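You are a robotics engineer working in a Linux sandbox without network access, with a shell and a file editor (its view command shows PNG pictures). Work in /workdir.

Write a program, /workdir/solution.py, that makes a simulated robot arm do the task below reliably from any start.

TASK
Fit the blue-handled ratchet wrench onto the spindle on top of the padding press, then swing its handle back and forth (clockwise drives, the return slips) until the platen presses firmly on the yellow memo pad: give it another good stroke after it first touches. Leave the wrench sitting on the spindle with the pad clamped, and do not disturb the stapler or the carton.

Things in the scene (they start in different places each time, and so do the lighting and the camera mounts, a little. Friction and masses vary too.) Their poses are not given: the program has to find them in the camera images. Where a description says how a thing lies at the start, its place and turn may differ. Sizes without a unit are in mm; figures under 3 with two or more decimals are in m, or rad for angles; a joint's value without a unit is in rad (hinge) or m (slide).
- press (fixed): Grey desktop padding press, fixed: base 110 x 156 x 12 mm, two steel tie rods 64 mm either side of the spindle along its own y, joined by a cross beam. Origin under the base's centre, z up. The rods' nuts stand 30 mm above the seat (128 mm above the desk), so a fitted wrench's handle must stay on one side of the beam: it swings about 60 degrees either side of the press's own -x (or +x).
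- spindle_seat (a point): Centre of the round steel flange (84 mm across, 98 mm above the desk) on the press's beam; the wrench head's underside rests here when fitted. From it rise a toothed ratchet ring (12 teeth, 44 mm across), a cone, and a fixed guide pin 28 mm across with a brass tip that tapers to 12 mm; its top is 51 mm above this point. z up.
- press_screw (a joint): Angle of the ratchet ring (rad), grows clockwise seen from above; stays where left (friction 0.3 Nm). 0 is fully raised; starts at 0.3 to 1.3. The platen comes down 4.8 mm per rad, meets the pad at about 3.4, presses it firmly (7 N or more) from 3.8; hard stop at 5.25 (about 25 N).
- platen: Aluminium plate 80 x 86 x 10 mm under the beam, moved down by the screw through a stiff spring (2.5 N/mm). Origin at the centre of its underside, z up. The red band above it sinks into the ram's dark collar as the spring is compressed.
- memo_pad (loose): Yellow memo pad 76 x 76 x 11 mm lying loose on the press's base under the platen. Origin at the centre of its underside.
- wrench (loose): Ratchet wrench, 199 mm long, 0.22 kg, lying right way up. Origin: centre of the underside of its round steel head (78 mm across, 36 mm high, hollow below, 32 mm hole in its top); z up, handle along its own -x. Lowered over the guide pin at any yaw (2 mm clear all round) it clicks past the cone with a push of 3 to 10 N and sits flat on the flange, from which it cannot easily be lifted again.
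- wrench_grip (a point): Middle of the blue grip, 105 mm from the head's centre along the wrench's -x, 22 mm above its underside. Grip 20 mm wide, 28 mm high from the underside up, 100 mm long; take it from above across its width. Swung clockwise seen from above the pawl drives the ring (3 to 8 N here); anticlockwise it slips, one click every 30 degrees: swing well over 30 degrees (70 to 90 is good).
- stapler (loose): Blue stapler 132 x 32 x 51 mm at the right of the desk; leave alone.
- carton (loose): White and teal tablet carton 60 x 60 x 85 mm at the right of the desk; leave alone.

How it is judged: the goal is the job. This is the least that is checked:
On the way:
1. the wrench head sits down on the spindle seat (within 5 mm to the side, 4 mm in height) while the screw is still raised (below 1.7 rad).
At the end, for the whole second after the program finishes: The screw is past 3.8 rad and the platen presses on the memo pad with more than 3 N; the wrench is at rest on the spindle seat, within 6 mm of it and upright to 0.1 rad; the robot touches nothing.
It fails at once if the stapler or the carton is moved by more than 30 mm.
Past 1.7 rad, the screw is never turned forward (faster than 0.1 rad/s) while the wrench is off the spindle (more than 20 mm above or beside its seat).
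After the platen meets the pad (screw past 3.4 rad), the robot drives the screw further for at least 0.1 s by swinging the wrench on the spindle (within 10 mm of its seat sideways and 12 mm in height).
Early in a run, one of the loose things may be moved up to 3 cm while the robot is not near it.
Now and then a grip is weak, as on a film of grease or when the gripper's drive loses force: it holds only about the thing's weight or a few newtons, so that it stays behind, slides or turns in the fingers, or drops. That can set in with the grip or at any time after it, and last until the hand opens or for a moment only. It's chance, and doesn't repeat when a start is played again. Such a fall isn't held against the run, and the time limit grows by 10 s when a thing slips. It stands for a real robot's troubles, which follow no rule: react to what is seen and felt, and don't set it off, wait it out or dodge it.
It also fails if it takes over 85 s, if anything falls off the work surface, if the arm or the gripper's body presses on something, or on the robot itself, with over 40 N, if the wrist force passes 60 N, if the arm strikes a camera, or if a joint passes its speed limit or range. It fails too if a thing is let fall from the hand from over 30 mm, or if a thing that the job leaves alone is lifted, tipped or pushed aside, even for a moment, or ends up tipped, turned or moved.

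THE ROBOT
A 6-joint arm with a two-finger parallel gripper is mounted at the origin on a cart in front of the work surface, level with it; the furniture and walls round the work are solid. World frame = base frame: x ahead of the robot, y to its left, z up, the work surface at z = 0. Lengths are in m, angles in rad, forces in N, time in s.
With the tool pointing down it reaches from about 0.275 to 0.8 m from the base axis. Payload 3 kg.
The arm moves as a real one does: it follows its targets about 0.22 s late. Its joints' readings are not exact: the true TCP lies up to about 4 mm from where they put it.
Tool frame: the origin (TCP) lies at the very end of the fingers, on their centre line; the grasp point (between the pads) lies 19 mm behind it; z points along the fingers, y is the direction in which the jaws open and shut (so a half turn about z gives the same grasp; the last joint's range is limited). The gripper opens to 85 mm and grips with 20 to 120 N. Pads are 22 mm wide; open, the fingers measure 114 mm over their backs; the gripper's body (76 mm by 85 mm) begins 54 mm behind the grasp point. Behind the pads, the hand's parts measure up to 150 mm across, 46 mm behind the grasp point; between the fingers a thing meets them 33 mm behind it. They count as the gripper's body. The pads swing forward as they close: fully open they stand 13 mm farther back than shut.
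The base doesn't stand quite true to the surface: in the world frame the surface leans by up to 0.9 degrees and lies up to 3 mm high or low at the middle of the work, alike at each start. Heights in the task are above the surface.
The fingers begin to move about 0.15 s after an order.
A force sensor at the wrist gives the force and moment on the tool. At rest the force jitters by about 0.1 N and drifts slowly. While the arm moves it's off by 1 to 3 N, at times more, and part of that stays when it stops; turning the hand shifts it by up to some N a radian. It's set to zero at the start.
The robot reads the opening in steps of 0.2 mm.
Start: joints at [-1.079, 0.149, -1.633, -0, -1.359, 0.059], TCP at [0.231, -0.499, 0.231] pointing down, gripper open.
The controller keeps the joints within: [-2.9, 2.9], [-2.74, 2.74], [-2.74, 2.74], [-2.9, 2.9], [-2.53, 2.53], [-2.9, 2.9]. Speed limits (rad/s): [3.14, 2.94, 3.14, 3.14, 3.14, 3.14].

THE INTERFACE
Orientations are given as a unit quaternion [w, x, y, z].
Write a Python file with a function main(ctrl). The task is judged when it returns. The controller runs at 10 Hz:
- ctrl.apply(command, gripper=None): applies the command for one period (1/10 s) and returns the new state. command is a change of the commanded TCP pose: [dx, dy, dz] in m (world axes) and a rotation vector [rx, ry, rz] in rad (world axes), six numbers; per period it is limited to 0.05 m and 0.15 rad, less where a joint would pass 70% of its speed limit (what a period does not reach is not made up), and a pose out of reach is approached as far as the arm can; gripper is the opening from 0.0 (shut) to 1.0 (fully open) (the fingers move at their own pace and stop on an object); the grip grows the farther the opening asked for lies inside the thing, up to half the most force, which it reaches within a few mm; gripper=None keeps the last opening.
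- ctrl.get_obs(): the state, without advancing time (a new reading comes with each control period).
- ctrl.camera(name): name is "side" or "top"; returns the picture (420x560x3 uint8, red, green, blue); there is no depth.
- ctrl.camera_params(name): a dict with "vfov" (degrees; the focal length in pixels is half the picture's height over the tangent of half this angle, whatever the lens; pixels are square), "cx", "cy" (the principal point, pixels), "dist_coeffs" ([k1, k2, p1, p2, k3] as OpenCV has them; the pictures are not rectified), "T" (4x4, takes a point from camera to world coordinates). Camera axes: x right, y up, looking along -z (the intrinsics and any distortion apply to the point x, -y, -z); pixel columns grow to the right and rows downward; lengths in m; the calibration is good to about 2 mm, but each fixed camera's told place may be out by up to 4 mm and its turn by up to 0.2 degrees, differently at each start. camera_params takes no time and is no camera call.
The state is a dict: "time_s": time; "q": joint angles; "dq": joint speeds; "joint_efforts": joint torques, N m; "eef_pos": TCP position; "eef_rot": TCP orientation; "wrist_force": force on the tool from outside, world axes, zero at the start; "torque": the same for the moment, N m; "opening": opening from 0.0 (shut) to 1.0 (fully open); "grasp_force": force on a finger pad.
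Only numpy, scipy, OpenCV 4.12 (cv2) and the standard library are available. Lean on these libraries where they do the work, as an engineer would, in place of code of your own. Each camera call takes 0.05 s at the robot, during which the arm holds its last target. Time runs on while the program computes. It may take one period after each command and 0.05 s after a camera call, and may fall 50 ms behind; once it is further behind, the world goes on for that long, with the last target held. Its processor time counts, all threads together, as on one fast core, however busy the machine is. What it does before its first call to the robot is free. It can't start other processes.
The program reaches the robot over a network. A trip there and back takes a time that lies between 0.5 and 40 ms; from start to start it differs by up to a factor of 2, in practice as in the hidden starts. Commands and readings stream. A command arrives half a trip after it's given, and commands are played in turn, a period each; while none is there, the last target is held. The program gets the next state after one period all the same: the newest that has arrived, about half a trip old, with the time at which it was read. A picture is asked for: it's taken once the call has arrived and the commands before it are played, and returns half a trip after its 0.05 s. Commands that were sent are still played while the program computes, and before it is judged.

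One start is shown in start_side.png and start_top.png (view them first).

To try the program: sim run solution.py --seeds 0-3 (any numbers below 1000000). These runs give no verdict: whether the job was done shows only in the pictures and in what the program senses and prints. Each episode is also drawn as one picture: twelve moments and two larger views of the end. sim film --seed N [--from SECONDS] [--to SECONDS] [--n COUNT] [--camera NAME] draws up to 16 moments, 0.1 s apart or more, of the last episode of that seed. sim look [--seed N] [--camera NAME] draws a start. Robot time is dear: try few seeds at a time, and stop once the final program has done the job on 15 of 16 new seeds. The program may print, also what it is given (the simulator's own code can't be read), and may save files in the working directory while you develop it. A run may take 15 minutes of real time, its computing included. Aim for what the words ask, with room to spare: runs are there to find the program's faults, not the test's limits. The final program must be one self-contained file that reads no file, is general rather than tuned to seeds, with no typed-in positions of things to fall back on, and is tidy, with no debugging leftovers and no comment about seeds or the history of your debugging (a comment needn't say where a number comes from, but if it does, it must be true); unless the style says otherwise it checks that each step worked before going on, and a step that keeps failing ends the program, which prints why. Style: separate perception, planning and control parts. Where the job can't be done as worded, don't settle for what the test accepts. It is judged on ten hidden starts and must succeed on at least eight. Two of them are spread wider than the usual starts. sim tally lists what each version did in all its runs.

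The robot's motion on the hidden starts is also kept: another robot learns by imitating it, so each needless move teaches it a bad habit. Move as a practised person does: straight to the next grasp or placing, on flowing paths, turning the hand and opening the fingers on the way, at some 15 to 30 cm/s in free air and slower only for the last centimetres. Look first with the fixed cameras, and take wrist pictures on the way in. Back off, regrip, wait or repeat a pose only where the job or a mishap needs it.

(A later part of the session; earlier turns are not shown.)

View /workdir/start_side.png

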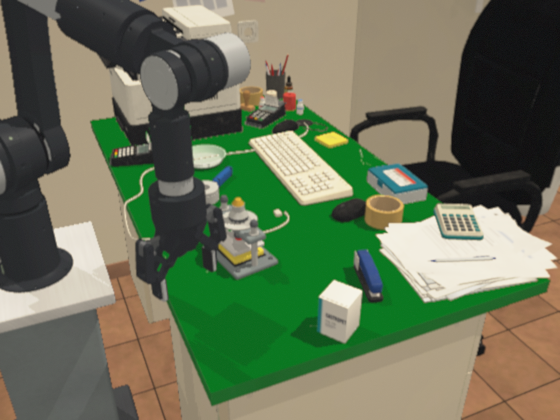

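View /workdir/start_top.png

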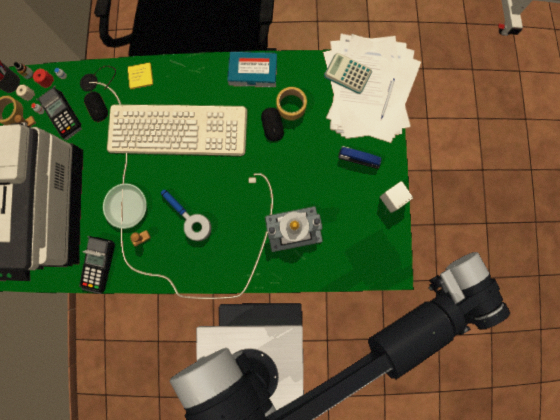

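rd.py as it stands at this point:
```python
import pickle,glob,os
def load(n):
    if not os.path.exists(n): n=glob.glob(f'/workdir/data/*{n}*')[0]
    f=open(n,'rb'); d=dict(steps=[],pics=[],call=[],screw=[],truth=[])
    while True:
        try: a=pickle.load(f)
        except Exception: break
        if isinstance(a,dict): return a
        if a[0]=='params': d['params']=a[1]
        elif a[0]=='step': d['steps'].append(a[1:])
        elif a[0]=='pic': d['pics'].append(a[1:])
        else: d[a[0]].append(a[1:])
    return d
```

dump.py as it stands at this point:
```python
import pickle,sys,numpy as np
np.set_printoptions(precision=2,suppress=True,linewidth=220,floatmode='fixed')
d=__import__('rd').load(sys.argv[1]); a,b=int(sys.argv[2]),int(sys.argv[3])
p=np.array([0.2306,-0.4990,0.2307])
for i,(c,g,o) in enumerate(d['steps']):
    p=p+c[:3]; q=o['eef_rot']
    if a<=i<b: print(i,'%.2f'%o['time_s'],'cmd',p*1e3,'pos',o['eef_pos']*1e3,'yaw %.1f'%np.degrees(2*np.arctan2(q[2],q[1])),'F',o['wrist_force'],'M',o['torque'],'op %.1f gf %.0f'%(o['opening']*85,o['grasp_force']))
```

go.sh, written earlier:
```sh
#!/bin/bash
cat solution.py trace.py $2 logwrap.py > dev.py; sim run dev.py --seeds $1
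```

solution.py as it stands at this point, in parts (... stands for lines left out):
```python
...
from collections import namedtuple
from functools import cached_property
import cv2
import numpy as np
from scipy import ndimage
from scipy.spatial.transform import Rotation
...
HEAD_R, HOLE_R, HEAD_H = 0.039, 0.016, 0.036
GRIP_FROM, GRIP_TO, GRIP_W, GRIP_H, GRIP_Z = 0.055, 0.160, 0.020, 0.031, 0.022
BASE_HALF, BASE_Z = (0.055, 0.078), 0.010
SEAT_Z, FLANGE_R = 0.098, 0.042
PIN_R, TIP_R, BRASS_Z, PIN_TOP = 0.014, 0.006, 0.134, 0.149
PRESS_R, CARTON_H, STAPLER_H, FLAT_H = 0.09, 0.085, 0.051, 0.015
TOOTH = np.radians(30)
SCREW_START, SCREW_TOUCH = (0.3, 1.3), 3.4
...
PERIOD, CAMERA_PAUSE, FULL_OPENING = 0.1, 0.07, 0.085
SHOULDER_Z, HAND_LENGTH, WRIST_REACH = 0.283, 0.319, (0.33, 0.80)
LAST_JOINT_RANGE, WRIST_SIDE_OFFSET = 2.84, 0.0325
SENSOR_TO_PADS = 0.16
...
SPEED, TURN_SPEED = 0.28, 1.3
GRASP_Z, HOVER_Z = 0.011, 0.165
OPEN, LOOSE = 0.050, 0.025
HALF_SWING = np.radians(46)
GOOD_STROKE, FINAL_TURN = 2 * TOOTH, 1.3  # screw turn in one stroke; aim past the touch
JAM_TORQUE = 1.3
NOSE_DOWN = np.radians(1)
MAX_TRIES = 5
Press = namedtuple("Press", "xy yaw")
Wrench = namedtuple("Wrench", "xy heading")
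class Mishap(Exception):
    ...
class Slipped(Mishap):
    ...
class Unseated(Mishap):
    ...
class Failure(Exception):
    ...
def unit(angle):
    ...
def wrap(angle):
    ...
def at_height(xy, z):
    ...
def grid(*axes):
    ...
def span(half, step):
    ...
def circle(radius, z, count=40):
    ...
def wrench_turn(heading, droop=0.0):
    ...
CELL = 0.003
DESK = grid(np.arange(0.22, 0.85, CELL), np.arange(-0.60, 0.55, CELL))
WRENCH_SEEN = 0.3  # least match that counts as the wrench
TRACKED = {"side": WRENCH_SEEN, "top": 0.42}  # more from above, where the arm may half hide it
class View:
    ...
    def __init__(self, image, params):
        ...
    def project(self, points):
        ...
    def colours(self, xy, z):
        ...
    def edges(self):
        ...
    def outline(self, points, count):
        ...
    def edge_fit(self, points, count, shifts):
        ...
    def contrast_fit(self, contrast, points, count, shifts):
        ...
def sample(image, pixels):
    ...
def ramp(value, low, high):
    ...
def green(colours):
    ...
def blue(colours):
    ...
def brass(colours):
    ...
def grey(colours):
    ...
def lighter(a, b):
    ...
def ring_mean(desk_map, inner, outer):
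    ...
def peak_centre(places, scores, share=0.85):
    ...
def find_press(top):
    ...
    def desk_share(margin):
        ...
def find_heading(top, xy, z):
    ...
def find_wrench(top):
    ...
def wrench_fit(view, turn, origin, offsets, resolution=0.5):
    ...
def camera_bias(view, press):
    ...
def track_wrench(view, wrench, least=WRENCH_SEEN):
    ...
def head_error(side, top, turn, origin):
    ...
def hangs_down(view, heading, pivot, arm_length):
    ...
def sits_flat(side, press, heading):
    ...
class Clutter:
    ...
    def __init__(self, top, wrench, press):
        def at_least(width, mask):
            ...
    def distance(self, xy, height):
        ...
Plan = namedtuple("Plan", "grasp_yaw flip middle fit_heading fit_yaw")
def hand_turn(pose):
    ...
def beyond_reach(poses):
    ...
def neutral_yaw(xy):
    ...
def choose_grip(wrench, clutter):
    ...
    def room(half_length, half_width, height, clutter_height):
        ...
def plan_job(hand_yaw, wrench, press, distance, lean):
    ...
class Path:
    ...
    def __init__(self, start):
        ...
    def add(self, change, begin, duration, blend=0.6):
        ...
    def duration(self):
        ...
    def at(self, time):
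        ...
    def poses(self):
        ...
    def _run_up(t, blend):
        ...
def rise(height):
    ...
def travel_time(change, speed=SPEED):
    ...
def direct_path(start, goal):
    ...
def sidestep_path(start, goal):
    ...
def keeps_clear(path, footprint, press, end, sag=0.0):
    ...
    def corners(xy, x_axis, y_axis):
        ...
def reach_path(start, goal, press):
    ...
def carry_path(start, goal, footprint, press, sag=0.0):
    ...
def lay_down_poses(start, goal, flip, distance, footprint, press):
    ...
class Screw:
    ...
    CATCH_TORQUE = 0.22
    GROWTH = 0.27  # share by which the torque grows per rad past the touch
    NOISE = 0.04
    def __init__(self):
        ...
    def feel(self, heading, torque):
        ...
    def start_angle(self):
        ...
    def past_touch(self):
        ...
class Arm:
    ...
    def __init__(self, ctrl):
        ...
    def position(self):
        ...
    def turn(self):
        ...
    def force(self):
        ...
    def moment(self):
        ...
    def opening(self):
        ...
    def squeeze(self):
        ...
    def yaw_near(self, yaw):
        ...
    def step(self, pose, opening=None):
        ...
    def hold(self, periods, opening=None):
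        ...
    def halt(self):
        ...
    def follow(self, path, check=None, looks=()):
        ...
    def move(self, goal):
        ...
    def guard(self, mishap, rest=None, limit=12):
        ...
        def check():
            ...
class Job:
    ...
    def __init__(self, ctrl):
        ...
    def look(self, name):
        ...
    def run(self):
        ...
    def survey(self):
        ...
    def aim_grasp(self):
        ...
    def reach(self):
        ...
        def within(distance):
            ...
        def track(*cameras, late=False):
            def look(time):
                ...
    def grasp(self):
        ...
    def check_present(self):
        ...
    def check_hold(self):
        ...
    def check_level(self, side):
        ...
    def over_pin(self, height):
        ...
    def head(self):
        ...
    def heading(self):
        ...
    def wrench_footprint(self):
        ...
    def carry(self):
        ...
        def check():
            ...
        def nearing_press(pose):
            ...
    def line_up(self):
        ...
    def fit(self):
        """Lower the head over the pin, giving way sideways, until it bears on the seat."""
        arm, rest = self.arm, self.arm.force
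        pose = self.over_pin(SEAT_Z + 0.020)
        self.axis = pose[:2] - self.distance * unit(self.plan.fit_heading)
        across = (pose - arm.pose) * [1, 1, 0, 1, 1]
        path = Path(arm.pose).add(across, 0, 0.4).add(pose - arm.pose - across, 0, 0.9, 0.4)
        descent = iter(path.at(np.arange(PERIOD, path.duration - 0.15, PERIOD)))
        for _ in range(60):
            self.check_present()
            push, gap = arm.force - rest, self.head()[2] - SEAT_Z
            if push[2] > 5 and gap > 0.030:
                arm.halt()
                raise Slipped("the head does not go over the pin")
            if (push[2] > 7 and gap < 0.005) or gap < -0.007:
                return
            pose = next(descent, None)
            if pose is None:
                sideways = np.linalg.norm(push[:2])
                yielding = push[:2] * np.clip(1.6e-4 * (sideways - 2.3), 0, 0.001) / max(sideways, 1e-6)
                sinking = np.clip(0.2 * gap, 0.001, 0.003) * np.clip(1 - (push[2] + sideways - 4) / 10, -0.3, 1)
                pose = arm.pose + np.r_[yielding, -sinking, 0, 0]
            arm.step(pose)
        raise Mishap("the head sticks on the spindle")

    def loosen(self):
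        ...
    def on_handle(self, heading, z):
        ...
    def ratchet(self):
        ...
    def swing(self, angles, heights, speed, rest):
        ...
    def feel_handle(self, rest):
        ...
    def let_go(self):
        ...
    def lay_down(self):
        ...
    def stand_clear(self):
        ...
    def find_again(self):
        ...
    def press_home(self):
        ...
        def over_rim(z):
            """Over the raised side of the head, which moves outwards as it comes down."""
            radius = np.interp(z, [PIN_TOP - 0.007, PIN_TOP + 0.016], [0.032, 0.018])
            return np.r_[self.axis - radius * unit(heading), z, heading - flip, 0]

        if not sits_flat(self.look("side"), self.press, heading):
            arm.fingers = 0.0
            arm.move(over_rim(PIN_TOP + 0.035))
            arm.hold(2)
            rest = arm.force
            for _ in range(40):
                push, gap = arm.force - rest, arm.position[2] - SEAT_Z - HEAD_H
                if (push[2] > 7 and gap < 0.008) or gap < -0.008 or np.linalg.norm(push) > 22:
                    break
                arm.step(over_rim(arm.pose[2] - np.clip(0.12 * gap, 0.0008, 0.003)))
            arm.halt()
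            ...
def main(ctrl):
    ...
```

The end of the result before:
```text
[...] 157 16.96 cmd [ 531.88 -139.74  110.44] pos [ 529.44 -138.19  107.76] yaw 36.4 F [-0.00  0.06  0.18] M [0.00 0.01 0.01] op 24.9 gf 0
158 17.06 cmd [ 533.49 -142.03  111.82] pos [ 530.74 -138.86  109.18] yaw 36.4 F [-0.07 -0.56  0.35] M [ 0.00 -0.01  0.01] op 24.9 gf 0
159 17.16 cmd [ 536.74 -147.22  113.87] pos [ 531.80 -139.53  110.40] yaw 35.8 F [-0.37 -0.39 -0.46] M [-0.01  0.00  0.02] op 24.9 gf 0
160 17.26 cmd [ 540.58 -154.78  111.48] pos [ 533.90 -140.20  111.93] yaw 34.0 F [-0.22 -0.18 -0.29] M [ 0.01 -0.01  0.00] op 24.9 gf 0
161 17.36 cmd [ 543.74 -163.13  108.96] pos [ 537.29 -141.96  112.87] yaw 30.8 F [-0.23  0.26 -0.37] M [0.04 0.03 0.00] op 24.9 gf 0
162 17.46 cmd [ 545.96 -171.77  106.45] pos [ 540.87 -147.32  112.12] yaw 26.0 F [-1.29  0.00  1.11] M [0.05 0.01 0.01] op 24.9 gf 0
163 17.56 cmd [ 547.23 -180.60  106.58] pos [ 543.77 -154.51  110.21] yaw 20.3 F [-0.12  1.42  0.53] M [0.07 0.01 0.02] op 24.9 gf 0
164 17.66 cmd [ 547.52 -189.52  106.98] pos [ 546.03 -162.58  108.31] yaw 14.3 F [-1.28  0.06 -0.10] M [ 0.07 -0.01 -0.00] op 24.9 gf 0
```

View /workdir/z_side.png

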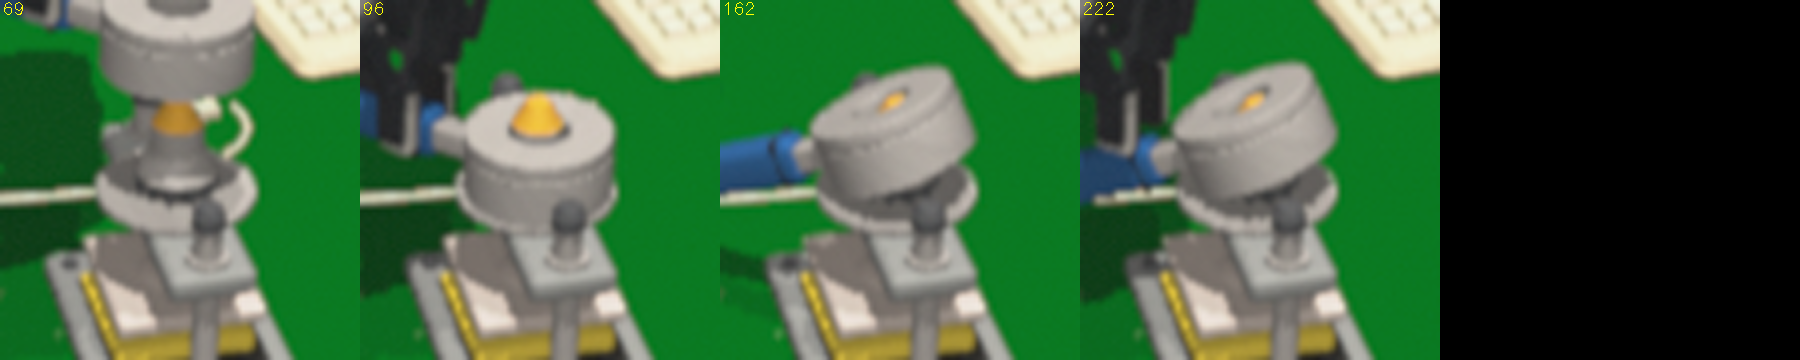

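```bash
cd /workdir && cat > t18.py <<'E'
from solution import *
from rd import load
import glob,sys
np.set_printoptions(precision=0,suppress=True,linewidth=250)
for name in sorted(sum([glob.glob(f'data/{a}*') for a in sys.argv[1:]],[])):
    d=load(name); S=d['steps']; c=[c for c in d['call'] if c[0]=='sits_flat']
    if not c: continue
    k=c[0][1]; h0=c[0][2][-1]; yaw=np.unwrap([2*np.arctan2(o['eef_rot'][2],o['eef_rot'][1]) for _,_,o in S]); h=h0+yaw-yaw[k]
    M0=S[k-1][2]['torque']; R=[]
    for i in range(k,min(k+50,len(S))):
        o=S[i][2]; M=o['torque']-M0; R.append([np.degrees(h[i]-h0),100*(M[2]+.5*M[:2]@unit(h[i])),10*o['wrist_force'][2],1e4*(o['eef_pos'][2]-S[k-4][2]['eef_pos'][2])])
    print(name,'heading %.0f'%np.degrees(h0))
    for r in np.array(R).T: print(''.join('%4d'%round(x) for x in r))
E
python t18.py r27733 r27340 r26998 r27142 r26296 r26255 r2528
```

```text
data/r25281_44453.pkl heading 136
   0   0   1   4   9  15  22  29  37  45  52  60  68  75  82  87  90  91  91  90  86  81  75  69  63  56  50  44  37  31  25  19  13   8   4   2   1   1   4   9  15  22  29  37  45  52  60  68  75  82
   1   0   2  -1  -6  -7  -8  -5  -3  -5  -7   0  -2  -4  -7 -30   1   2  -2   0   2   2   8  71  66  65  67  69  69  71  68  58  58  60  60  58  59  47  19   0  -3  -3  -3  -7 -35  -6  -3  -6 -11   1
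 -10  -2  -6   0   3  -3  -4  -5  -4   2  -3   5   0  -6  -5  15  -4   0  -2  -4   4   1  -7  21  15  20   7  16  -3 -13  -1  10  24  19  29  27  35  29  -1  -1  -8  -2   6   1  37  -4   2 -14 -13   1
  -6   6  12  13  12  13  14  14  15  15   6   8  10  10  10   8   7   7  12  13  20  19  20  23  23  21  21  22  21  21  21  18  19  17  15  15  14  14  15  23  25  25  27  27  27  19  19  19  20  20
data/r25281_63194.pkl heading 122
   0   0   1   4   8  15  22  29  37  44  52  60  68  75  82  87  90  91  91  89  85  80  75  68  62  56  50  43  37  31  25  18  12   7   4   2   1   1   3   8  14  21  29  36  44  52  60  67  75  81
   0  -3  -5  -4  -5  -8  -4  -3  -5  -7  -9   1  -6  -6 -13  -1   2   0  -2   0   4   6   5   9  59  48  50  50  51  52  53  53  52  50  47  46  49  43  14   0  -5  -3  -2  -4  -6  -2   1  -7  -8   0
  -3   2   3   3   4  -2 -12   1   1  -2  -6  -8   7   3  -2  -6   5  -1  -2  -2   0   4  -2   6  22  10 -10   5  23  10  -4  16  -8   7   4   9   7   9   9   3   8  -6   3   0 -10  -2  -5  -3   1  -5
 -11 -13 -16 -11 -10  -9  -7  -6  -5  -4  -4  -3  -2  -2  -2  -2   7  11  11  12  12  12   2  -1   0   4  15  11   9   9   9   9  10   9   7   6   6   6   3  -7  -8  -5  -3  -1   0   0   2   2   2   3
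data/r25281_89441.pkl heading 34
   0   0  -1  -2  -6 -10 -16 -22 -28 -34 -41 -47 -53 -60 -66 -72 -78 -84 -87 -90 -91 -90 -88 -84 -79 -72 -64 -57 -49 -41 -34 -26 -18 -12  -6  -3  -2  -1  -3  -6 -10 -16 -22 -28 -34 -41 -47 -53 -60 -66
   3   1   2   2   6   5   4  33  55  49  57  60  59  59  58  55  56  53  52  50  50  47  24   2  -4  -3  -1  -3  -7  -2   1  -4  -6  -3   4  -4  -1   0   3   4   5   3   4  46  50  54  54  57  56  57
  -2   1  -2  -6  -2   7  -5   8  22  21  43  40  27  12  11  12   5   2  -5   0  -1  -3   1   0   7  -6   3 -11   1  12   4  13   2   2   6   8   1  -5   8   2   5  -1  -2   5  17  20  18   3   8   9
 -13   1   9  13  14  14  13  13  13  13   3   4   5   4   4   4   4   5   6   7   7   7   9  16  19  17  15  15  14  14  13  12  12  12  12   5  -5  -3   6   6   6  13  18  18  18  14  18  19  21  21
data/r25282_99952.pkl heading 40
   0   0  -1  -3  -6 -11 -17 -23 -29 -35 -41 -48 -54 -60 -67 -73 -79 -84 -88 -90 -91 -90 -88 -84 -78 -71 -64 -56 -49 -41 -33 -25 -18 -11  -6  -3  -2  -1  -3  -6 -11 -17 -23 -29 -35 -41 -48 -54 -60 -66
   0   0   1   6   1   6   3   3   6   4  59  55  55  56  57  54  52  54  54  50  51  48  30   1  -3  -7  -7  -7 -10  -3  -4  -5  -7  -1   1   2  -2  -1   1   3   3   2   5  65  55  55  55  58  57  58
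  -2   2  -1  -4  -6  11   8  -3  -4  -2  27  10  20   6  11  10  15  49  34  22  18  17  10   3   0  -4   0 -19  -7   2  12  19 -11  -3   5   4  -6   2  -8  -2  -3   2   6  25  19  15  11   9   0   2
 -16  -1   9  14  15  15  15  14  13  13  14  16  17  18  18  18  13  -1  -1   0  -1  -1  -1   3  12  12  10  10   5 -12 -18 -17 -16 -13 -11  -9  -7  -1   0  23  38  37  36  37  39  39  41  41  41  41
data/r26255_63194.pkl heading 122
   0   0   1   4   8  15  22  29  37  44  52  60  67  75  82  87  90  91  91  89  85  80  74  68  62  56  50  43  37  31  25  18  12   7   4   2   1   1   3   8  14  21  29  36  44  52  60  67  75  82
  -1  -5  -5  -7  -7  -7  -1   1 -10  -8 -27   0  -7  -5 -15   0   1  -5  -1   1   2   5   5  12  62  55  56  56  54  53  50  50  49  48  45  45  42  37  13  -2  -4  -2  -3  -5  -6  -2  -6  -6  -6  -8
   4   9   0  -1   0  -4  22   3   4   6  -3   5  -6 -16 -18  -7  -2  -2   2   4   0   6   1  -6  36  35  46  51  39  32  12  10   4  -4   4   1  -4  -1   8   8 -10 -11   6  -9   1 -17  -2  -5 -11  10
 -11 -14 -11  -4  -1   2   8  12  16  21  24  29  33  35  34  35  46  56  57  56  56  50  29  21  19   0  -5  -5  -3   0   3   6   9  11  12  11  14  16  13   4   6  13  18  23  27  31  36  39  41  41
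data/r26296_63462.pkl heading 54
   0   0  -1  -2  -5 -10 -16 -22 -28 -34 -40 -47 -53 -59 -65 -72 -78 -83 -87 -89 -90 -91 -89 -85 -79 -72 -65 -57 -50 -42 -34 -27 -19 -12  -7  -3  -2  -1  -3  -6 -10 -16 -22 -28 -34 -40 -46 -53 -59 -65
  -7   1   1   1   2   5   4   5   4  32  56  60  60  59  63  64  62  58  54  49  49  51  34   7   0  -8  -6  -7  -6  -5   0  -8  -4   0   2  -7  -1   0  -2   2   7   6   5  40  58  61  64  62  64  64
   1  -5  -3 -12   4  16  14   0  10   3   8  14   0 -29 -17   7  -2 -19 -26 -14  -7  -5  -1 -10 -17   4   3  -2   3  -4   2 -19 -11  -6  -3   0  -1  -4  -5  -4   4  -5   1  19  21  24   0 -15  -5 -21
  -8  -3  10  26  38  32  14  -6 -16 -17 -12  -9  -6  -3   1   4   4   4   4   4   3   1   1   1   1   3   3   5  15  18  22  26  29  34  39  43  44  47  48  53  49  30   9  -1   1   4   7  10  13  17
data/r26296_63671.pkl heading 38
   0   0  -1  -3  -6 -11 -17 -23 -29 -35 -41 -48 -54 -60 -66 -73 -79 -84 -88 -90 -90 -90 -88 -84 -78 -71 -64 -56 -48 -41 -33 -25 -18 -11  -6  -3  -1  -1  -3  -6 -11 -17 -23 -29 -35 -41 -48 -54 -60 -66
   0   1   0   8   2   1   4   3   5   3  11  52  60  68  74  83  95 102 111 114 115 108  41  -4  -5  -4  -3  -4  -9  -4  -1  -5  -4 -16   0   1   0   0  -2   3   3   3   8  55  50  51  49  58  60  62
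  -1  -1  -4   1  10   3  16  10   4   1   0  -5  -3 -11 -25 -35 -48 -50 -78 -72 -71 -68 -24  -7   0   4 -18   1   4  10   0   9 -12  -3  -2  -2  -7  -3   3 -13 -13   7  17  45  26  11   4   8  -1   4
  -5   7  18  33  41  32  12  -6 -14 -14 -12  -6   2   4   4  10  19  27  34  38  39  39  38  30  27  31  33  35  35  35  36  35  39  44  48  50  51  54  53  54  48  27   8   2   3   7   9  13  15  15
data/r26296_86618.pkl heading 130
   0   0   1   3   8  14  21  29  36  44  52  59  67  75  81  86  90  91  91  89  86  81  75  69  63  57  50  44  38  31  25  19  13   8   4   2   1   1   3   8  14  21  28  36  44  51  59  67  74  81
   2   0  -4  -2  -2  -2  -2  -5 -14  -3  -4  -4 -25  -2  -5  -6  -5  -7 -10  -2  -1  -2   2   5   4   4  17  65  63  64  65  65  64  61  57  54  56  54  20   0  -5  -2  -3  -3  -8  -2  -6  -7 -17  -1
   3   6  -6   1   8  -9  -7   3 -15   6  10  -5   8  10  -6  -9  -6  -2  -3  -2   6   7   9  10   4   2  12  27  14  13   4   1   0  -5  -7  -9 -14  -8  -6   4   1 -11   2 -12 -20  -5 -18 -12 -11   5
 -13 -15 -12  -3   0   3   7  11  15  20  25  28  31  32  33  48  52  52  54  54  55  38   6 -14 -17 -17 -15 -10 -11  -9  -5  -2   2   4   5   5   6   6   5   1   5  11  16  20  24  28  33  36  36  38
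data/r26296_89506.pkl heading 142
   0   0   1   4   8  15  22  29  37  44  52  60  67  75  82  87  90  91  91  89  85  80  74  68  62  56  50  43  37  31  25  18  12   7   4   2   1   1   4   8  15  22  29  37  44  52  60  67  75  82
   0  -2   0  -6  -5  -5 -12  -5  -4  -6 -12  -8  -7  -5  -7 -20  -2  -1   2   1  20   3   2  62  54  55  53  53  48  46  47  47  46  45  43  43  44  37  22   3  -1  -1  -4  -6  -9 -15  -2  -8  -7 -24
   0   1   1  -3   8 -13   4   1   8   6   2 -11  -1  -1  -2  -1   0   4  -2  -2  12 -13  -5  61  42  48  49  38  36   8   3  -9  11  11   2   2  -9  -7  -8  -4  -3  -3  -1  -8 -13  -1  -2  -1   4  21
 -13   2  11  14  15  18  22  26  31  34  35  36  45  51  54  54  54  56  58  59  51  30   9  -3  -5  -5  -4  -2  -2  -1   8  10  10  12  13  13  15  17  18  22  26  32  36  40  44  45  46  54  60  62
data/r26998_56291.pkl heading 36
   0   0  -1  -2  -6 -10 -16 -22 -28 -34 -41 -47 -53 -60 -66 -72 -78 -84 -87 -89 -90 -90 -88 -84 -79 -72 -64 -57 -49 -41 -34 -26 -18 -11  -6  -3  -1  -1  -3  -6 -10 -16 -22 -28 -34 -41 -47 -53 -60 -66
   7   6   7   6   8   9  11   9  49  58  56  58  57  57  56  53  54  51  51  50  50  47  32   8   5   3   3   0   2   0   7   4   0  -7   8   5   3   6   6   9   8   9  10  59  59  59  58  58  60  57
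   2   4  -5  -3  -4  11   5  -1  28  23  40  17   5   7  -1  -1  17  -5  -3  -8  -7  -5  -1 -12  11   7   7  12  -4  -1   3  16   4   2   8   9   2  -1   0   0   7  17  12  45  42  36   9  19   0  11
 -13   1  13  29  38  31  11  -8 -16 -13 -11  -8  -4  -1  -1  -1  -6  -1   4   6   7   7   6  12  22  25  26  27  27  26  23  25  29  35  38  41  43  46  47  52  48  28   7  -1   0   1   2   6  10  10
data/r27142_38690.pkl heading 39
   0   0  -1  -3  -6 -11 -17 -23 -29 -35 -41 -48 -54 -60 -67 -73 -79 -84 -88 -90 -91 -90 -88 -84 -78 -71 -64 -56 -49 -41 -33 -25 -18 -11  -6  -3  -2  -1  -3  -6 -11 -17 -23 -29 -35 -41 -48 -54 -60 -66
   0   0   2  10   3   0   4   4   2   2  48  51  54  50  49  52  51  47  47  46  44  39  25   2  -4  -9  -4  -8  -6 -13  -2  -7  -5 -21   1  -1  -1   1   2   1   2   4   3  54  52  53  53  55  51  48
  -3   3   0   0  -2   0   0 -10 -12 -13  35  13   1   9  15  41  -3  -9 -12 -15 -11 -11  -7  -6  12   0   1  -7 -11   2  -5   0  -9 -13  -3  -4   2  -1  -6  -1   4   5   9  43  24  22  14   0  12   4
 -12   2  14  29  38  29   9  -9 -17 -18 -15  -9  -6  -7  -9 -13  -8  -4  -1   1   1   1   2  14  23  25  26  28  30  30  27  20  23  28  31  34  36  42  43  50  51  30  10   3   5   7  10  13  13   9
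data/r27340_25284.pkl heading 121
   0   0   1   4   8  15  22  29  37  45  52  60  68  75  82  87  90  91  91  89  85  80  75  69  63  56  50  44  37  31  25  19  13   8   4   2   1   1   4   8  15  22  29  37  44  52  60  68  75  82
  -2  -1  -2  -3 -21   4   3  -2 -10  -2   0  -1 -11  -4   1   1  -4  -3  -3   0   0   1   4   4   4   8  77  71  66  69  66  70  68  64  62  62  62  56  24   3   2   3   2  -2  -5   1   0  -2 -21  -2
   7   0  -6   1  18   0   6   0  -1 -17  -6  -1   0   8   0   0  -3  -4   2  -6  -4  16   7  13 -10 -11  47  47  22   4  -2  -7  -1  -4   4   6  -5  -6  -3  10 -10   4 -16 -12   6  -5  -9   7  15   2
 -12 -13  -7   1   5   9  11  15  19  24  28  31  35  38  37  37  38  40  55  60  59  59  47  36  19  -6  -9 -10  -9  -6  -3   1   4   7   8   9   9   9  10   9  13  18  23  28  32  35  40  43  46  46
data/r27733_26158.pkl heading 125
   0   0   1   4   9  15  22  29  37  45  52  60  68  75  82  87  90  91  91  90  86  81  75  69  63  56  50  44  37  31  25  19  13   7   4   2   1   1   0   0   0   0   0   0   0   0   0   0   0   1
   1   2  -1  -3  -7  -2  -7 -21  -1  -4  -6  -6  -1  -4  -6 -14  -7  -3  -1  -4  -2   0   2   1  -1  -3   0   0  -1   1   3   3   2   1   2   3   4   3   4   0   0   0   1   0   0   1   2   1  -1   0
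   0   3  -8   0  -9  -8 -10  -6  -6 -14   3 -13   0 -26  -1  -6   7   1   3   0  -1  -8 -15  -8  -8  -2  -6  -1  11  -9   6  12  -8   0   6   1   6   2   4   4   3   3   3  -2 -11  -7 -15  -3  -2  11
 -18   0   9  12  13  16  20  23  24  25  36  42  47  52  54  54  54  56  58  58  46  24   3 -13 -20 -19 -16 -12  -8  -4  -3  -3   4  14  16  16  17  18  19  19  18  18  19  26  57 169 353 566 781 967
```

```bash
cd /workdir && sim film --seed 1007 --from 10.6 --to 12.1 --n 16 --camera side && python - <<'E'
import cv2,numpy as np,glob,os
f=max(glob.glob('/workdir/pics/part_*_1007.png'),key=os.path.getmtime); im=cv2.imread(f); print(im.shape)
T=[cv2.resize(im[r*225+100:r*225+165,c*300+115:c*300+185],None,fx=5,fy=5,interpolation=cv2.INTER_CUBIC) for r in range(4) for c in range(4)]
cv2.imwrite('/workdir/z.png',np.vstack([np.hstack(T[i:i+4]) for i in range(0,16,4)]))
E
```

View /workdir/z.png

```text
picture: /workdir/pics/part_9_1007.png
(900, 1200, 3)
```

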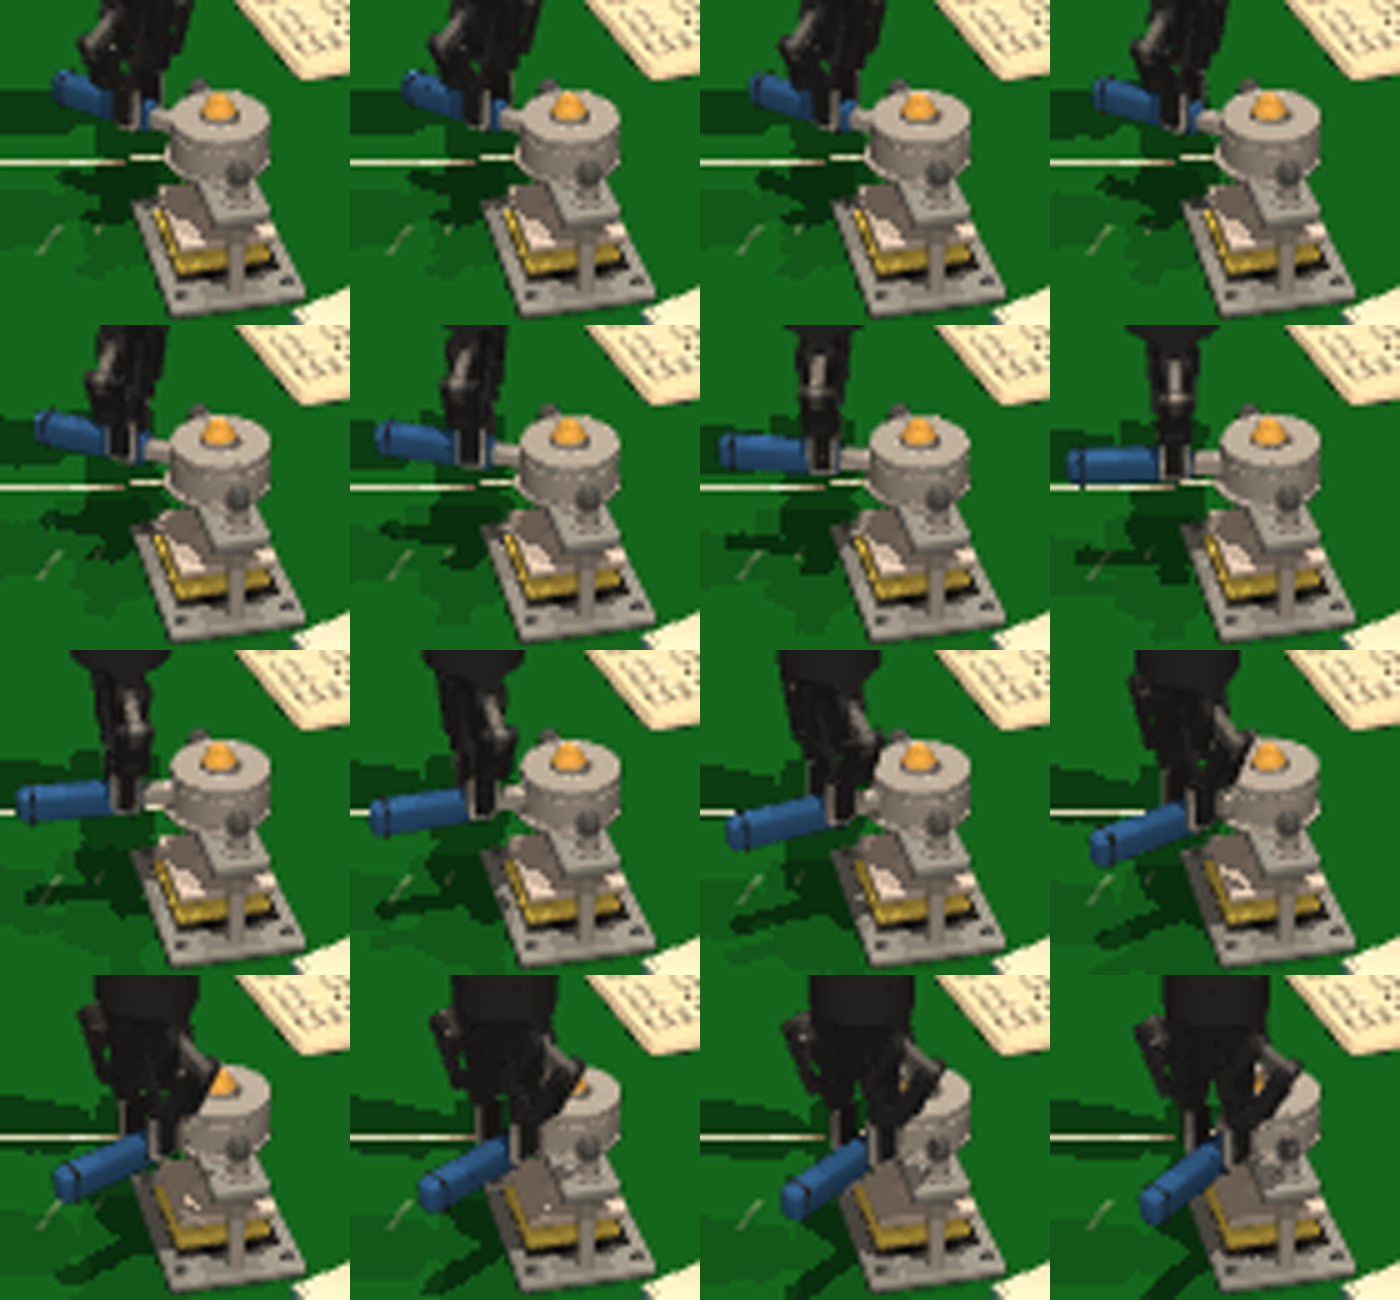

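```bash
cd /workdir && cat > e1.py <<'E'
exec(open('ed.py').read())
rep("radius = np.interp(z, [PIN_TOP - 0.007, PIN_TOP + 0.016], [0.032, 0.018])","radius = np.interp(z - SEAT_Z - HEAD_H, [0.004, 0.019, 0.034], [0.038, 0.028, 0.010])")
between("            for _ in range(40):\n                push, gap = arm.force - rest, arm.position[2] - SEAT_Z - HEAD_H","            arm.halt()\n            arm.move(np.r_[arm.pose[:2], PIN_TOP + 0.03,",'''            for _ in range(50):
                push, gap = arm.force - rest, arm.position[2] - SEAT_Z - HEAD_H
                if (push[2] > 7 and gap < 0.008) or gap < -0.008 or np.linalg.norm(push) > 30:
                    break
                sinking = np.clip(0.12 * gap, 0.0008, 0.003) * np.clip(1.3 - np.linalg.norm(push) / 20, 0.3, 1)
                arm.step(over_rim(arm.pose[2] - sinking))
''')
save()
E
python e1.py; cat >> h.py <<'E'

def _rt(s,_f=Job.ratchet,n=[0]):
    n[0]+=1
    if n[0]>1: raise Failure('dev stop')
    return _f(s)
Job.ratchet=_rt
E
./go.sh 1007 h.py | cut -c1-170;  python dump.py $(ls -t data | head -1) 182 225 | cut -c1-150
```

```text
seed 1007: ran (26.35 s, 0.1 s of it while the program computed)
  peaks (forces smoothed over 0.04 s; joint_speed as a share of its limit): {'wrist_N': 18.43, 'joint_speed': 0.49}
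  printed:
    log /workdir/data/r27899_26158.pkl
    [0 0.1s] find_press Press(xy=array([ 0.4834, -0.2248]), yaw=np.float64(-0.15229616926331085))
    [0 0.1s] find_wrench (Wrench(xy=array([0.5902, 0.1849]), heading=np.float64(2.5760971243425645)), [0.78])
    [0 0.2s] plan_job (array([-0.5655,  3.1416,  2.9893,  2.1864, -0.9551]), np.float64(0.08))
    [22 2.5s] track_wrench ('top', array([ 0.0144, -0.0112]), [0.76])
    [28 3.1s] track_wrench ('side', array([0., 0.]), [0.62])
    [32 3.6s] track_wrench ('side', array([0., 0.]), [0.62])
    [59 6.4s] hangs_down (False, [0.34])
    [69 7.6s] head_error ((array([-0.0027,  0.0007, -0.0023]), np.float32(0.19610977)), [0.45, 0.36])
    [69 7.6s] hangs_down (False, [0.42])
    [99 10.7s] sits_flat (np.False_, [0.2, 0.23, 0.34, 0.41])
    [99 10.7s] Mishap: the wrench has not clicked home.
    [107 11.6s] sits_flat (np.False_, [0.2, 0.24, 0.38, 0.39])
    [174 18.4s] sits_flat (np.True_, [0.54, 0.25, 0.09, 0.13])
    [174 18.4s] seat gap -0.0010 off [ 0.0007 -0.0007] grasp [ 0.5371  0.2165  0.011  -0.5655  0.    ]
    [212 22.2s] start 0.80 driven 0.00
    [212 22.2s] Mishap: the pawl does not catch.
    [240 25.0s] Stopped: the job went wrong 2 times.
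seed 1007 drawn, picture: /workdir/pics/film_48_1007.png
1 run
182 19.26 cmd [ 407.63 -222.92  111.29] pos [ 413.70 -194.42  106.57] yaw -18.4 F [ 0.83 -0.29 -1.61] M [ 0.04 -0.09 -0.02] op 24.9 gf 0
183 19.36 cmd [ 408.18 -233.40  111.62] pos [ 409.31 -203.62  106.61] yaw -10.8 F [1.11 0.27 0.30] M [ 0.07 -0.05 -0.02] op 24.9 gf 0
184 19.46 cmd [ 410.12 -243.72  111.96] pos [ 407.79 -213.62  107.60] yaw -3.1 F [-1.15  0.23  0.39] M [0.10 0.04 0.01] op 24.9 gf 0
185 19.56 cmd [ 413.44 -253.67  112.29] pos [ 408.45 -224.07  108.23] yaw 4.7 F [-1.68  0.07  0.25] M [ 0.41  0.40 -0.02] op 24.9 gf 1
186 19.66 cmd [ 417.76 -262.55  112.61] pos [ 410.54 -234.52  108.59] yaw 12.4 F [ 1.10  0.58 -0.73] M [ 0.05 -0.02 -0.02] op 24.9 gf 0
187 19.76 cmd [ 421.47 -268.45  112.83] pos [ 413.72 -244.49  109.12] yaw 19.9 F [-0.92 -0.27  1.03] M [ 0.04 -0.00 -0.02] op 24.9 gf 0
188 19.86 cmd [ 423.26 -270.93  112.93] pos [ 416.95 -252.96  109.27] yaw 26.6 F [ 1.42  0.16 -1.47] M [ 0.09  0.02 -0.02] op 24.9 gf 0
189 19.96 cmd [ 423.52 -271.28  112.94] pos [ 420.09 -259.33  109.26] yaw 31.7 F [-0.30  0.01 -1.63] M [ 0.09  0.20 -0.03] op 24.9 gf 1
190 20.06 cmd [ 423.26 -270.94  112.94] pos [ 421.76 -262.84  109.11] yaw 34.8 F [ 1.02  1.31 -0.13] M [ 0.25 -0.03 -0.01] op 24.9 gf 0
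191 20.16 cmd [ 421.68 -268.77  112.94] pos [ 423.01 -264.89  109.38] yaw 36.3 F [ 0.42 -0.39  0.25] M [ 0.05 -0.03 -0.01] op 24.9 gf 0
192 20.26 cmd [ 418.50 -263.83  112.59] pos [ 422.84 -266.25  110.47] yaw 36.4 F [ 0.21 -0.07  0.24] M [-0.01 -0.02 -0.03] op 24.9 gf 0
193 20.36 cmd [ 414.73 -256.63  110.20] pos [ 422.39 -266.44  110.51] yaw 34.4 F [ 0.24  0.23 -0.93] M [ 0.01  0.00 -0.01] op 24.9 gf 0
194 20.46 cmd [ 411.59 -248.67  107.68] pos [ 420.31 -265.31  110.79] yaw 30.6 F [ 0.69 -0.21  0.25] M [ 0.00 -0.04 -0.04] op 24.9 gf 0
195 20.56 cmd [ 409.34 -240.42  105.17] pos [ 414.85 -260.52  109.20] yaw 25.4 F [ 0.83 -0.19 -0.91] M [-0.02 -0.05 -0.03] op 24.9 gf 0
196 20.66 cmd [ 408.02 -231.96  105.30] pos [ 411.44 -253.69  107.05] yaw 19.7 F [ 1.21 -0.92 -0.51] M [-0.03 -0.06 -0.02] op 24.9 gf 0
197 20.76 cmd [ 407.63 -223.42  105.70] pos [ 409.06 -245.91  105.37] yaw 13.7 F [ 0.79 -0.38 -1.19] M [-0.07 -0.03 -0.02] op 24.9 gf 0
198 20.86 cmd [ 408.18 -214.88  106.10] pos [ 407.47 -237.69  104.72] yaw 7.5 F [ 0.55 -0.17  0.14] M [-0.04 -0.01 -0.01] op 24.9 gf 0
199 20.96 cmd [ 409.66 -206.46  106.50] pos [ 406.93 -229.34  104.81] yaw 1.2 F [ 1.43 -0.99 -0.29] M [-0.07 -0.02 -0.03] op 24.9 gf 0
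200 21.06 cmd [ 412.06 -198.25  106.90] pos [ 407.29 -220.95  105.13] yaw -5.1 F [ 0.08 -1.12  0.56] M [-0.00 -0.00 -0.01] op 24.9 gf 0
201 21.16 cmd [ 415.35 -190.35  107.30] pos [ 408.61 -212.70  105.51] yaw -11.4 F [-0.49 -1.46  1.17] M [-0.06  0.10 -0.04] op 24.9 gf 0
202 21.26 cmd [ 419.49 -182.86  107.69] pos [ 410.96 -204.61  105.95] yaw -17.7 F [-1.99  0.84  0.73] M [-0.06  0.09 -0.01] op 24.9 gf 0
203 21.36 cmd [ 424.42 -175.87  108.09] pos [ 414.20 -196.80  106.37] yaw -24.0 F [-1.11 -0.22  0.63] M [-0.04  0.06 -0.01] op 24.9 gf 0
204 21.46 cmd [ 430.07 -169.48  108.49] pos [ 417.77 -189.17  106.47] yaw -30.3 F [-0.46  0.31  0.29] M [-0.04  0.09 -0.02] op 24.9 gf 0
205 21.56 cmd [ 435.54 -164.44  108.84] pos [ 421.11 -181.65  106.48] yaw -36.5 F [ 0.55 -0.93 -0.39] M [-0.07 -0.02  0.01] op 24.9 gf 0
206 21.66 cmd [ 439.16 -161.60  109.05] pos [ 425.19 -174.96  107.17] yaw -42.5 F [-1.02 -0.53  0.46] M [-0.02  0.05 -0.02] op 24.9 gf 0
207 21.76 cmd [ 440.42 -160.68  109.12] pos [ 430.60 -170.02  108.13] yaw -47.6 F [ 0.17 -0.34  1.00] M [-0.01  0.03 -0.01] op 24.9 gf 0
208 21.86 cmd [ 440.50 -160.63  109.13] pos [ 434.55 -166.62  108.36] yaw -51.2 F [-0.51 -0.56  1.08] M [ 0.04  0.11 -0.01] op 24.9 gf 0
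209 21.96 cmd [ 440.50 -160.63  109.13] pos [ 436.69 -164.74  108.32] yaw -53.2 F [-0.49  0.06  0.00] M [0.03 0.13 0.01] op 24.9 gf 0
210 22.06 cmd [ 440.50 -160.63  109.13] pos [ 438.12 -163.57  108.58] yaw -54.2 F [-0.80  0.25  0.09] M [0.04 0.10 0.00] op 24.9 gf 0
211 22.16 cmd [ 440.50 -160.63  109.13] pos [ 439.37 -162.55  109.10] yaw -54.6 F [-0.41 -0.46 -0.33] M [-0.02  0.02  0.00] op 24.9 gf 0
212 22.26 cmd [ 440.50 -160.63  109.13] pos [ 439.92 -161.72  109.42] yaw -54.7 F [ 0.10 -0.46 -0.01] M [-0.03  0.05  0.01] op 24.9 gf 0
213 22.36 cmd [ 440.50 -160.63  109.13] pos [ 440.33 -161.20  109.56] yaw -54.7 F [-0.01 -0.10  0.18] M [ 0.01  0.02 -0.01] op 27.5 gf 0
214 22.46 cmd [ 440.50 -160.63  109.13] pos [ 440.51 -160.91  109.62] yaw -54.7 F [-0.05 -0.22  0.32] M [-0.01  0.00 -0.00] op 42.0 gf 0
215 22.56 cmd [ 440.50 -160.63  109.95] pos [ 440.58 -160.76  109.64] yaw -54.7 F [ 0.01 -0.05 -0.08] M [-0.01 -0.00 -0.00] op 49.9 gf 0
216 22.66 cmd [ 440.50 -160.63  115.32] pos [ 440.56 -160.71  109.77] yaw -54.7 F [ 0.13 -0.03 -0.31] M [ 0.00 -0.00 -0.01] op 50.1 gf 0
217 22.76 cmd [ 440.50 -160.63  127.97] pos [ 440.11 -160.56  110.43] yaw -54.7 F [ 0.04  0.13 -0.08] M [ 0.00 -0.01 -0.00] op 50.1 gf 0
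218 22.86 cmd [ 440.50 -160.63  147.81] pos [ 439.12 -160.25  113.50] yaw -54.7 F [-0.36  0.17 -0.98] M [-0.01 -0.00 -0.01] op 50.1 gf 0
219 22.96 cmd [ 440.43 -160.74  171.87] pos [ 439.15 -160.27  124.78] yaw -54.7 F [ 0.66  0.69 -0.39] M [ 0.00 -0.01 -0.01] op 50.1 gf 0
220 23.06 cmd [ 439.17 -162.77  195.54] pos [ 440.12 -160.53  143.14] yaw -54.7 F [0.45 0.22 0.44] M [-0.00 -0.01  0.00] op 50.1 gf 0
221 23.16 cmd [ 435.03 -169.44  214.37] pos [ 440.62 -160.67  164.44] yaw -54.7 F [0.26 0.51 0.71] M [ 0.00 -0.00 -0.01] op 50.1 gf 0
222 23.26 cmd [ 427.07 -182.27  225.81] pos [ 440.35 -161.02  186.03] yaw -54.6 F [-0.34  2.22  0.95] M [ 0.03 -0.01  0.02] op 50.1 gf 0
223 23.36 cmd [ 415.38 -201.12  230.21] pos [ 437.29 -166.11  204.62] yaw -54.6 F [-0.72  1.26  0.90] M [ 0.05 -0.04 -0.00] op 50.1 gf 0
224 23.46 cmd [ 401.03 -224.25  230.70] pos [ 430.54 -177.49  217.73] yaw -54.9 F [0.37 0.60 0.05] M [ 0.02 -0.03 -0.01] op 50.1 gf 0
```

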